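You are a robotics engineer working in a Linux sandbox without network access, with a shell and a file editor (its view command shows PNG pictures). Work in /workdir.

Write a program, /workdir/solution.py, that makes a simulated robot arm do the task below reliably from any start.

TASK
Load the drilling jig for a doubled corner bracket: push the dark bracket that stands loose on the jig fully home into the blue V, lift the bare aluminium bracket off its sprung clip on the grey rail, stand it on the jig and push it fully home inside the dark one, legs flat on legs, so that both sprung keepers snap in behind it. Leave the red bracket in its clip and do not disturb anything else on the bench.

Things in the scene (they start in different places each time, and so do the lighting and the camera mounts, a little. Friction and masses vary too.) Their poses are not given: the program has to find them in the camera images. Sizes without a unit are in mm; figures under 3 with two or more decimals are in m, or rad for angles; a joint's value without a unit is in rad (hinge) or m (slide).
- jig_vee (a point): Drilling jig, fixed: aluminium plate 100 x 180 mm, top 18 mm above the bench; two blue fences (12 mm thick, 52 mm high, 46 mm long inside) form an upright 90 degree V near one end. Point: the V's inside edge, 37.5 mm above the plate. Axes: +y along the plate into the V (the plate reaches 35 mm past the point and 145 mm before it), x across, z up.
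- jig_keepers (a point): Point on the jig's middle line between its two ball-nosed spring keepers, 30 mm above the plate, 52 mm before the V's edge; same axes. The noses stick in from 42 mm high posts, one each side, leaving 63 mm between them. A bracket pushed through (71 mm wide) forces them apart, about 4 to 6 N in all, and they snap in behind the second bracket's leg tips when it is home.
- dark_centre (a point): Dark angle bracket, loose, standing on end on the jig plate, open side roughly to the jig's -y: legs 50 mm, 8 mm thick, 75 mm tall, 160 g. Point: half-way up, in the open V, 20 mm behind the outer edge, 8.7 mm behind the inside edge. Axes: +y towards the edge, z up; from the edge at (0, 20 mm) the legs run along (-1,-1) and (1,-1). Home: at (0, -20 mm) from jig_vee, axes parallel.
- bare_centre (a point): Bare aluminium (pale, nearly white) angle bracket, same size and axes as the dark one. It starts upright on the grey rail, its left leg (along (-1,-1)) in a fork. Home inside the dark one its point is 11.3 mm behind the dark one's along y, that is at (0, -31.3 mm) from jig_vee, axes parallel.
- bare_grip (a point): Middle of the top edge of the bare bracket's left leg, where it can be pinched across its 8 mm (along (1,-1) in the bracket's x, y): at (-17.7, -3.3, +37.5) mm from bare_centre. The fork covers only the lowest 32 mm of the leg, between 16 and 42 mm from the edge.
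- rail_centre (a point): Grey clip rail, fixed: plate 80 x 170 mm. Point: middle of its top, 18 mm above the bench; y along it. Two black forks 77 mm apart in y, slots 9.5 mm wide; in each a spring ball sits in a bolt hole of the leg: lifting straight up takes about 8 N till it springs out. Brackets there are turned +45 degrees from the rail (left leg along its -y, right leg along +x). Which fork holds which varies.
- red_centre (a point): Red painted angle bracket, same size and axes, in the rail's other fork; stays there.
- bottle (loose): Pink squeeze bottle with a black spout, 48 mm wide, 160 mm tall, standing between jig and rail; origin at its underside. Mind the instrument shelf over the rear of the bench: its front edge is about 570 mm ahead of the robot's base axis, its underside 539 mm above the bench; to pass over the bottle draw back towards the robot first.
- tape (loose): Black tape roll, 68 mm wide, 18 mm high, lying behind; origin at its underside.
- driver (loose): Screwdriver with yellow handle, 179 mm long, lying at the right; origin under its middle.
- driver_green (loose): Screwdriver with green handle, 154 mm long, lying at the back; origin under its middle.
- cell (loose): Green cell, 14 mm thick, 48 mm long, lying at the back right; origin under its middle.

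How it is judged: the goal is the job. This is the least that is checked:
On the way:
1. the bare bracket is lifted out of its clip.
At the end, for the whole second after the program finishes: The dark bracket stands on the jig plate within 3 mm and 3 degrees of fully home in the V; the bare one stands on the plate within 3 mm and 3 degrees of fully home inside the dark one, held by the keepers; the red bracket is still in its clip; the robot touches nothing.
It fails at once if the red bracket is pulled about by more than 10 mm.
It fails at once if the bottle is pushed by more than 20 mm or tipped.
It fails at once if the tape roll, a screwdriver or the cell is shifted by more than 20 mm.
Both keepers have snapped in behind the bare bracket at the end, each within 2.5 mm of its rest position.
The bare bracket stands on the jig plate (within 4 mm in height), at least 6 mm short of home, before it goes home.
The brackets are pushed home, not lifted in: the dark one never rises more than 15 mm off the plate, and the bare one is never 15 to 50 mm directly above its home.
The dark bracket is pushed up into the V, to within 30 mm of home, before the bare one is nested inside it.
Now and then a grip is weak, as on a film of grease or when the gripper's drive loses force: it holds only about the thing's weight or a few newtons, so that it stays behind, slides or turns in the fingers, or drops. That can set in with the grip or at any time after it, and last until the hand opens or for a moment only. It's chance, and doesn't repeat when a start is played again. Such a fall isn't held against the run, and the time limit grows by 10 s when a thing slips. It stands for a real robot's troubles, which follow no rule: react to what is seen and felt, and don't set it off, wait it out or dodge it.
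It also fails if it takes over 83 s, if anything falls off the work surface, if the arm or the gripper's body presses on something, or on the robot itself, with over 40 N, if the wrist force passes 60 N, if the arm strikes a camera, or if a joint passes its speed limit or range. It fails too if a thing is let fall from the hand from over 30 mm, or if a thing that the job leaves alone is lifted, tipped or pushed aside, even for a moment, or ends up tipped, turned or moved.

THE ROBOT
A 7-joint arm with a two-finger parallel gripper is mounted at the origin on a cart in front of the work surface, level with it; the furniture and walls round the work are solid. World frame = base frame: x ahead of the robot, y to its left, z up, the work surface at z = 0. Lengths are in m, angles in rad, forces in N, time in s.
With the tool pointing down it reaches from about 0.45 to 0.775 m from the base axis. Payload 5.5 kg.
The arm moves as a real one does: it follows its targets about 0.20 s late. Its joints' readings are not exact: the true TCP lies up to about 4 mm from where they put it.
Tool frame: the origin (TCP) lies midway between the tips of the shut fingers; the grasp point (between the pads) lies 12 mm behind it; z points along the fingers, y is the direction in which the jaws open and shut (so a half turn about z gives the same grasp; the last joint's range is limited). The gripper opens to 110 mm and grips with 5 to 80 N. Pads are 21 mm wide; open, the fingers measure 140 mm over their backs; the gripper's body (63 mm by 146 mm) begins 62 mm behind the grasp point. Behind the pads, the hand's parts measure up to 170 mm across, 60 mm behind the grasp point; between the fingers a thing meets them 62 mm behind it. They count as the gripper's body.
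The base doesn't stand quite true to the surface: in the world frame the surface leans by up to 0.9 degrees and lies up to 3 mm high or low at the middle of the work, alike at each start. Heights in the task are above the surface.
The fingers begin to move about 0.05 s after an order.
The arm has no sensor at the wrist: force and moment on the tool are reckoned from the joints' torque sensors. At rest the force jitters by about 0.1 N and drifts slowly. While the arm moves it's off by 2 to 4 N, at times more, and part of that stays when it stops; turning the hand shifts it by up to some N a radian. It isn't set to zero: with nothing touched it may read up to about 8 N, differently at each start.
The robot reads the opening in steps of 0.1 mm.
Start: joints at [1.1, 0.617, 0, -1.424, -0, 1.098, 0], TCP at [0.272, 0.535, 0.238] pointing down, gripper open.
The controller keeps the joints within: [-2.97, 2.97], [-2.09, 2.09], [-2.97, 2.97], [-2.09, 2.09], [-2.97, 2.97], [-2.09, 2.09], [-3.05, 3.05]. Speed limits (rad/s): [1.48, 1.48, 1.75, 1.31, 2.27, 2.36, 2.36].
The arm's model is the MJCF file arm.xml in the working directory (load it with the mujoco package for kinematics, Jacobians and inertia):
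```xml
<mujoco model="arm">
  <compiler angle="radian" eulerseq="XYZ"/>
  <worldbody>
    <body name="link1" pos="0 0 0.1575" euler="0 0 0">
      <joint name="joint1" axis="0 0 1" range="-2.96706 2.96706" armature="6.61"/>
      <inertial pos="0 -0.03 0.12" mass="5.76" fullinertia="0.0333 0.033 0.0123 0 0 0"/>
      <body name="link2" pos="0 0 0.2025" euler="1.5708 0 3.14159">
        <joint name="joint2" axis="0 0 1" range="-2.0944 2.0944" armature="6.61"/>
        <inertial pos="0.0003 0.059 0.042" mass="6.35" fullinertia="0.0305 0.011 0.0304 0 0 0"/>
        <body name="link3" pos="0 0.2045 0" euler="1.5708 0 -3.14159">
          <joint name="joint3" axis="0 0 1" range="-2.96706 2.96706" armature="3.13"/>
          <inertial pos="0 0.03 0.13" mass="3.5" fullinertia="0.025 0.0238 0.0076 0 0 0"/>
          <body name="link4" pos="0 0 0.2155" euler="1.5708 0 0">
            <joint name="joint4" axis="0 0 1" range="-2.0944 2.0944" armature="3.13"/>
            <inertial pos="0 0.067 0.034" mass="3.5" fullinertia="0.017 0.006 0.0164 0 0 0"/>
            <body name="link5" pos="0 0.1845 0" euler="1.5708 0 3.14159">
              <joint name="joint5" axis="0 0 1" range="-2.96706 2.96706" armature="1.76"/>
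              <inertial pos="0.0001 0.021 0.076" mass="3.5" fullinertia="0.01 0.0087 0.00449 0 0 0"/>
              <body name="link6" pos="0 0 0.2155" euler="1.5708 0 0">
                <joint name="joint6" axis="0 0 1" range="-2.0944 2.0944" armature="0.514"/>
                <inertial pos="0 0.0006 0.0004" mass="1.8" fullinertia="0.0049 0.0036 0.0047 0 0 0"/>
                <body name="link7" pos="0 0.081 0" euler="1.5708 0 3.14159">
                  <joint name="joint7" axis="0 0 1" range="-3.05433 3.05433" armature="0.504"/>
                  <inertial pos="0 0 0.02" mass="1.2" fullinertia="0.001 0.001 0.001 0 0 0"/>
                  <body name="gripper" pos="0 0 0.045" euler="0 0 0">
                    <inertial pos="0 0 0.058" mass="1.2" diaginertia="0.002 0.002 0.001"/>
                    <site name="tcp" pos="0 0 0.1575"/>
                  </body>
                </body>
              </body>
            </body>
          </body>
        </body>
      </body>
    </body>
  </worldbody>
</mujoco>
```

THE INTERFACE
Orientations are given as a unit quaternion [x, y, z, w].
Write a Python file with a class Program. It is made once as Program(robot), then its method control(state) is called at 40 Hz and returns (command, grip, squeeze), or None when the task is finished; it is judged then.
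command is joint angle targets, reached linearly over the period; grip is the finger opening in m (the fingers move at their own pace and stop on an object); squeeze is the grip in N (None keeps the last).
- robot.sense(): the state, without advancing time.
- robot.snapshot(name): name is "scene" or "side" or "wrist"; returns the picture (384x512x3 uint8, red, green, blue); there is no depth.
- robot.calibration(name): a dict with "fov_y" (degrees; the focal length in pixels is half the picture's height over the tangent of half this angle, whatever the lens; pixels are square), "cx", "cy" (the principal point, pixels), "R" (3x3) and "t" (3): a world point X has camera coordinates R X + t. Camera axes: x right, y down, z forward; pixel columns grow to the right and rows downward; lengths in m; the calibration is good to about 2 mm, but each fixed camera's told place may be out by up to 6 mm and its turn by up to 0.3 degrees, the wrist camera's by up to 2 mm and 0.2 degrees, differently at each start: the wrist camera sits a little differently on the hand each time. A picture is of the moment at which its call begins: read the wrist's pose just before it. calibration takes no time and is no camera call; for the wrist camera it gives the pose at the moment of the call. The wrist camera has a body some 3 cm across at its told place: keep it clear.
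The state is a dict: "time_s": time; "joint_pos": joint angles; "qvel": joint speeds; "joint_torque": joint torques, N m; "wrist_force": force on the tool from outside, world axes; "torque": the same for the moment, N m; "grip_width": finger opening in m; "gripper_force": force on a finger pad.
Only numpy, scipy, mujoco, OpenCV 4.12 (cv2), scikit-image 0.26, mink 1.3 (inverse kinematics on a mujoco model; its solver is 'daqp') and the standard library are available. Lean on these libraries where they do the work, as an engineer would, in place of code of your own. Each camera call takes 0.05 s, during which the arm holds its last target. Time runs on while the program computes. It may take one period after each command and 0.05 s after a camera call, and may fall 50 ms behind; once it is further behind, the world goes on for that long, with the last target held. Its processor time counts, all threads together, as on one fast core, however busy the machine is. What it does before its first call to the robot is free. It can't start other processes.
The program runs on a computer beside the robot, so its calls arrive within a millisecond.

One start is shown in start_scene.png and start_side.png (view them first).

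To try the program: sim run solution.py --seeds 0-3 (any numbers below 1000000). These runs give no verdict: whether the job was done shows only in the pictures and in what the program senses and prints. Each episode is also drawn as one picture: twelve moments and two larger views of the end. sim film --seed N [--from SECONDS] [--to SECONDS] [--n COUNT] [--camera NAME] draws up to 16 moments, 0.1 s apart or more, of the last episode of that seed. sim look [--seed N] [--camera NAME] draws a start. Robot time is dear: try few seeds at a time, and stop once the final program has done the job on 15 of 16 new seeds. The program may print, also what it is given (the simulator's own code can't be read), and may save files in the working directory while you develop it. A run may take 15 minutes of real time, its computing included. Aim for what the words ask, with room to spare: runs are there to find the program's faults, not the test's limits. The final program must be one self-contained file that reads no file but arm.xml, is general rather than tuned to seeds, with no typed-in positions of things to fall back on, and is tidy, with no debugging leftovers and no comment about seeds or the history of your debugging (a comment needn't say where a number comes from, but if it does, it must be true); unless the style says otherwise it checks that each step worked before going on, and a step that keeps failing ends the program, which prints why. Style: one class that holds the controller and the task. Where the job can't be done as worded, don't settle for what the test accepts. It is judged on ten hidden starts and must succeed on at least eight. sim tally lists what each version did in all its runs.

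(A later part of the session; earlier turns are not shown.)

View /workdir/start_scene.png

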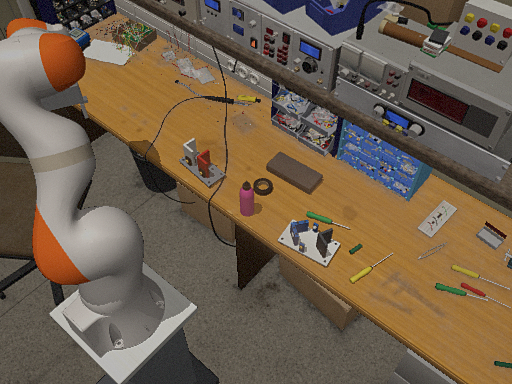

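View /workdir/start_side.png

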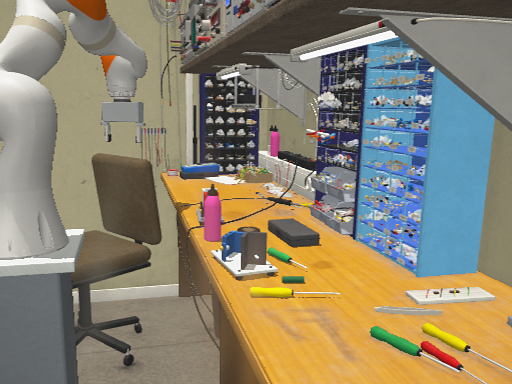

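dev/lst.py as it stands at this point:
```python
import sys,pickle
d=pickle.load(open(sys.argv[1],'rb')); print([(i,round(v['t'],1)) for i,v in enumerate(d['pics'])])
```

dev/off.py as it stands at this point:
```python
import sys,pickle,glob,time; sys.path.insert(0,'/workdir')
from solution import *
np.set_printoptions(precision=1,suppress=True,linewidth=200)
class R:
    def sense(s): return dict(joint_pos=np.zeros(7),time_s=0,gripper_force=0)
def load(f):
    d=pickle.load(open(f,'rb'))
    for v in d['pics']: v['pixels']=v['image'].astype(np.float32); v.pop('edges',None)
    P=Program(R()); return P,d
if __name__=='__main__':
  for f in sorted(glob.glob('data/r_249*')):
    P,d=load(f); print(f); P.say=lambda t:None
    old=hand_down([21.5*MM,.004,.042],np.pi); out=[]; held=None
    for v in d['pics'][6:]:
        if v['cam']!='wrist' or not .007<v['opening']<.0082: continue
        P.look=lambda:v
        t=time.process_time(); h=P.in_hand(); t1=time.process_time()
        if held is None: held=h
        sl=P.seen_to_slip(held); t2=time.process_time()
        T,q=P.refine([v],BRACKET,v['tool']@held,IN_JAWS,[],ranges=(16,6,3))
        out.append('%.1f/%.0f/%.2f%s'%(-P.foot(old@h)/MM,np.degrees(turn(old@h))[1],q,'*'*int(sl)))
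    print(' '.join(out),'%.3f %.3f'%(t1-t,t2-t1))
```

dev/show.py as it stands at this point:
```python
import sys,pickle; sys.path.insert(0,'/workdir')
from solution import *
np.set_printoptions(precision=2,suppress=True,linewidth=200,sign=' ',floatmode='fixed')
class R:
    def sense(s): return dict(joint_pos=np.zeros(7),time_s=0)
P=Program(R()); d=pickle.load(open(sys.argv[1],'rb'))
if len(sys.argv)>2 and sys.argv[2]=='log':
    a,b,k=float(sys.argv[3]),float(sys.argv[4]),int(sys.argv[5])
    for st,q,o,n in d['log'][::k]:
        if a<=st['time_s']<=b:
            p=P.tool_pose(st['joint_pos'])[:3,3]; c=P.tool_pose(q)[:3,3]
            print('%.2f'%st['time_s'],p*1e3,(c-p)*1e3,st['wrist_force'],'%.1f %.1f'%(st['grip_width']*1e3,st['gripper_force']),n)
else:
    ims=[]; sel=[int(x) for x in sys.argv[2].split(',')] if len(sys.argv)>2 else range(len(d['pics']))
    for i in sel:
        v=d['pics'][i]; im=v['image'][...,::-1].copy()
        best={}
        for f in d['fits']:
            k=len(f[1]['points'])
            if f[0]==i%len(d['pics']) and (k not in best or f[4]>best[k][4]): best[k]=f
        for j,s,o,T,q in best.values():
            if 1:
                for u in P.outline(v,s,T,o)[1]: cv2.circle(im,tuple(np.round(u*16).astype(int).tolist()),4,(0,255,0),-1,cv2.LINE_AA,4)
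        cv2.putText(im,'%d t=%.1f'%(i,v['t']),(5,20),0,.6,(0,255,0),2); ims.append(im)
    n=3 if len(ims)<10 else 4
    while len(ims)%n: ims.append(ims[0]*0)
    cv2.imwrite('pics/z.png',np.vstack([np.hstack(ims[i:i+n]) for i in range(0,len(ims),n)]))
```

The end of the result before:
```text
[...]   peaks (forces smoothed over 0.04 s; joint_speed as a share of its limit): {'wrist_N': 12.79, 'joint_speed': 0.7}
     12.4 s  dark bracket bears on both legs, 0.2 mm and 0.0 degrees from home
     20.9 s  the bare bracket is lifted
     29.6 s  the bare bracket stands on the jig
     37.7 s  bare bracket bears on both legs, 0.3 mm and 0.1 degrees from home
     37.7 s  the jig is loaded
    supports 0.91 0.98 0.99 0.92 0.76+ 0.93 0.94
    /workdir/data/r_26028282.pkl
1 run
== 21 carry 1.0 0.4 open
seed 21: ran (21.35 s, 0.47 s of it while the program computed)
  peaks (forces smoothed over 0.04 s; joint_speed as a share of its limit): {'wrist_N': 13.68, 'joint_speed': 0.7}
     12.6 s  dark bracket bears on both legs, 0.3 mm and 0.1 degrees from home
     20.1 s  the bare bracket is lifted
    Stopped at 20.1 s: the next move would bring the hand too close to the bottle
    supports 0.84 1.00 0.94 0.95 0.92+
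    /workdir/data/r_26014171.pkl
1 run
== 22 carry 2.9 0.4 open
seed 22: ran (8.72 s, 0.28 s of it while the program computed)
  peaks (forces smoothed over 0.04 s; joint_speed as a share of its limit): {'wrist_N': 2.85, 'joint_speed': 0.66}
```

```bash
cd /workdir; f=$(ls -t data/r_*.pkl | head -4); for x in $f; do echo $x; python dev/lst.py $x; done; cat > dev/t.py <<'E'
import sys; sys.path.insert(0,'dev')
from off import *
P,d=load('data/r_26014171.pkl'); print({k:d['attrs'][k][:3,3]*1e3 if d['attrs'][k].ndim==2 else d['attrs'][k]*1e3 for k in ('bottle','jig','red','clip','target')})
E
python dev/t.py; python dev/show.py data/r_26042360.pkl 5,6,7,8,9,10,11,12,24,30,32,34; python dev/show.py data/r_26042360.pkl log 29 32 3;
```

View /workdir/pics/z.png

```text
data/r_26042360.pkl
[(0, 0.0), (1, 0.0), (2, 3.1), (3, 12.6), (4, 14.8), (5, 16.0), (6, 20.7), (7, 23.5), (8, 24.6), (9, 31.6), (10, 34.4), (11, 35.6), (12, 42.4), (13, 42.6), (14, 42.8), (15, 43.0), (16, 43.2), (17, 43.4), (18, 43.6), (19, 43.8), (20, 44.0), (21, 44.2), (22, 44.4), (23, 44.6), (24, 44.8), (25, 45.1), (26, 45.3), (27, 45.5), (28, 45.7), (29, 45.9), (30, 46.0), (31, 46.3), (32, 46.4), (33, 46.7), (34, 46.9), (35, 47.1), (36, 47.3), (37, 47.4), (38, 47.7), (39, 47.9), (40, 48.1), (41, 48.3), (42, 48.6), (43, 48.7), (44, 49.0), (45, 49.1), (46, 49.4), (47, 49.6), (48, 49.8), (49, 50.0), (50, 50.2), (51, 50.4), (52, 50.6), (53, 50.8)]
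data/r_26028282.pkl
[(0, 0.0), (1, 0.0), (2, 3.1), (3, 12.4), (4, 14.5), (5, 15.7), (6, 20.1), (7, 20.8), (8, 21.1), (9, 21.2), (10, 21.4), (11, 21.6), (12, 21.9), (13, 22.1), (14, 22.2), (15, 22.4), (16, 22.6), (17, 22.9), (18, 23.1), (19, 23.2), (20, 23.4), (21, 23.6), (22, 23.9), (23, 24.1), (24, 24.2), (25, 24.4), (26, 24.6), (27, 24.9), (28, 25.1), (29, 25.2), (30, 25.4), (31, 25.6), (32, 25.9), (33, 26.1), (34, 29.6), (35, 37.7)]
data/r_26014171.pkl
[(0, 0.0), (1, 0.0), (2, 1.9), (3, 12.6), (4, 14.7), (5, 15.8), (6, 20.0)]
data/r_26007411.pkl
[(0, 0.0), (1, 0.0), (2, 2.9)]
{'bottle': array([518.2, -38.2,  58. ]), 'jig': array([550.7, 274.7,  20.9]), 'red': array([ 517.3, -196.1,   21. ]), 'clip': array([ 528.2, -119.6,   22.5]), 'target': array([ 530.3, -139.9,  101.3])}
29.02 [ 516.61  239.83  109.32] [  0.05  -0.05 -10.20] [ 3.44  1.14  2.25] 28.0 0.0 transfer/pick/move/glide
29.09 [ 516.69  239.83  106.82] [ -0.01  -0.02 -13.71] [ 3.33  1.33  2.85] 28.0 0.0 transfer/pick/move/glide
29.17 [ 516.73  239.83  102.76] [ -0.02  -0.01 -15.65] [ 3.74  1.21  2.14] 28.0 0.0 transfer/pick/move/glide
29.24 [ 516.74  239.84   97.75] [ -0.01   0.01 -16.63] [ 3.68  0.98  2.07] 28.0 0.0 transfer/pick/move/glide
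29.32 [ 516.76  239.85   92.23] [ -0.01   0.02 -17.11] [ 3.23  1.69  1.05] 28.0 0.0 transfer/pick/move/glide
29.39 [ 516.78  239.86   86.47] [ -0.08   0.61 -17.21] [ 2.74  0.92  1.58] 28.0 0.0 transfer/pick/move/glide
29.47 [ 516.77  239.98   80.60] [ -0.28   2.45 -16.56] [ 2.93  0.11  2.44] 28.0 0.0 transfer/pick/move/glide
29.54 [ 516.76  240.39   74.78] [ -0.43   3.35 -13.40] [ 2.91 -0.17  1.58] 28.0 0.0 transfer/pick/move/glide
29.62 [ 516.62  241.42   69.49] [-0.30  2.45 -8.37] [ 2.74 -0.16  1.09] 28.0 0.0 transfer/pick/settle
29.69 [ 516.43  242.47   65.62] [-0.12  1.40 -4.50] [ 2.71  0.46  1.82] 28.0 0.0 transfer/pick/settle
29.77 [ 516.34  243.14   63.39] [-0.03  0.72 -2.26] [ 3.03  0.34  1.55] 28.0 0.0 transfer/pick/settle
29.84 [ 516.31  243.50   62.23] [ 0.00  0.36 -1.11] [ 2.43  0.22  1.97] 28.0 0.0 transfer/pick/settle
29.92 [ 516.31  243.68   61.66] [ 0.00  0.18 -0.54] [ 2.45 -0.02  2.11] 28.0 0.0 transfer/pick/settle
29.99 [ 516.31  243.77   61.38] [ 0.00  0.09 -0.26] [ 2.62 -0.15  2.00] 28.0 0.0 transfer/pick/settle
30.07 [ 516.31  243.82   61.25] [ 0.00  0.04 -0.12] [ 2.60 -0.17  2.05] 28.0 0.0 transfer/pick/settle
30.14 [ 516.31  243.84   61.18] [-0.00  0.02 -0.06] [ 2.49 -0.27  2.01] 11.5 0.0 transfer/pick/settle
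30.22 [ 516.46  243.89   61.20] [-0.15 -0.02 -0.08] [ 3.37  0.00  1.93] 7.6 80.0 transfer/pick/settle
30.29 [ 516.46  243.89   61.19] [-0.15 -0.03 -0.07] [ 3.25 -0.23  2.48] 7.6 80.0 transfer/pick/settle
30.37 [ 516.47  243.89   61.19] [-0.15 -0.02  0.68] [ 3.85 -0.34  2.38] 7.8 60.0 transfer/pick/glide
30.44 [ 516.47  243.87   61.23] [-0.14  0.00  4.31] [ 4.19 -0.02  0.47] 7.9 12.7 transfer/pick/glide
30.52 [ 516.46  243.87   61.91] [-0.13  0.00  8.84] [ 4.15  0.17 -0.13] 7.9 11.6 transfer/pick/glide
30.59 [ 516.45  243.87   64.06] [-0.12  0.01 11.94] [ 4.15 -0.15 -0.12] 7.9 11.6 transfer/pick/glide
30.67 [ 516.45  243.87   67.60] [-0.11  0.00 13.65] [ 5.08 -0.32 -0.77] 7.9 11.6 transfer/pick/glide
30.74 [ 516.44  243.88   71.96] [-0.10 -0.01 14.53] [ 4.92 -0.04 -0.39] 7.9 11.6 transfer/pick/glide
30.82 [ 516.42  243.88   76.77] [-0.09 -0.01 14.97] [ 4.13 -0.14 -0.63] 7.9 11.6 transfer/pick/glide
30.89 [ 516.39  243.88   81.80] [-0.06 -0.01 15.17] [ 3.88 -0.87  0.13] 7.9 11.6 transfer/pick/glide
30.97 [ 516.36  243.88   86.94] [-0.04 -0.02 14.01] [ 3.71 -0.64  0.73] 7.9 11.6 transfer/pick/glide
31.04 [ 516.35  243.88   92.00] [-0.04 -0.02 10.01] [ 4.20 -0.11  0.67] 7.9 11.6 transfer/pick/glide
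31.12 [ 516.38  243.89   96.27] [-0.06 -0.03  5.75] [ 3.64  0.52  0.91] 7.6 11.6 transfer/pick/settle
31.19 [ 516.41  243.91   99.06] [-0.10 -0.04  2.97] [ 2.85  0.38  1.57] 2.9 0.0 transfer/pick/settle
31.27 [ 516.39  243.89  100.56] [-0.07 -0.03  1.47] [ 2.94 -0.04  1.32] 0.7 0.0 transfer/pick/settle
31.34 [ 516.36  243.88  101.32] [-0.04 -0.02  0.71] [ 2.84  0.15  1.26] 0.4 0.0 transfer/pick/in_hand
31.42 [ 516.34  243.87  101.68] [-0.02 -0.01  0.34] [ 3.01  0.13  1.29] 0.4 0.0 transfer/pick/in_hand
31.49 [ 516.33  243.87  101.86] [-0.01 -0.01  0.17] [ 3.22  0.19  1.19] 0.4 0.0 transfer/pick/in_hand
31.57 [ 516.32  243.87  101.95] [-0.01 -0.00  0.08] [ 3.41  0.29  1.10] 0.4 0.0 transfer/pick/in_hand
31.64 [ 516.32  243.86  101.99] [-0.00 -0.00  0.04] [ 3.37  0.21  1.23] 0.4 0.0 transfer/pick/in_hand
31.82 [ 516.31  243.86  102.02] [-0.00 -0.00  0.01] [ 3.45  0.25  1.25] 0.4 0.0 transfer/let_go/settle
31.89 [ 516.31  243.86  102.02] [ 0.00  0.00  0.00] [ 3.42  0.29  1.33] 13.7 0.0 transfer/let_go/settle
31.97 [ 516.31  243.86  102.03] [ 0.00  0.00  0.00] [ 3.40  0.26  1.32] 18.8 0.0 transfer/let_go/settle
```

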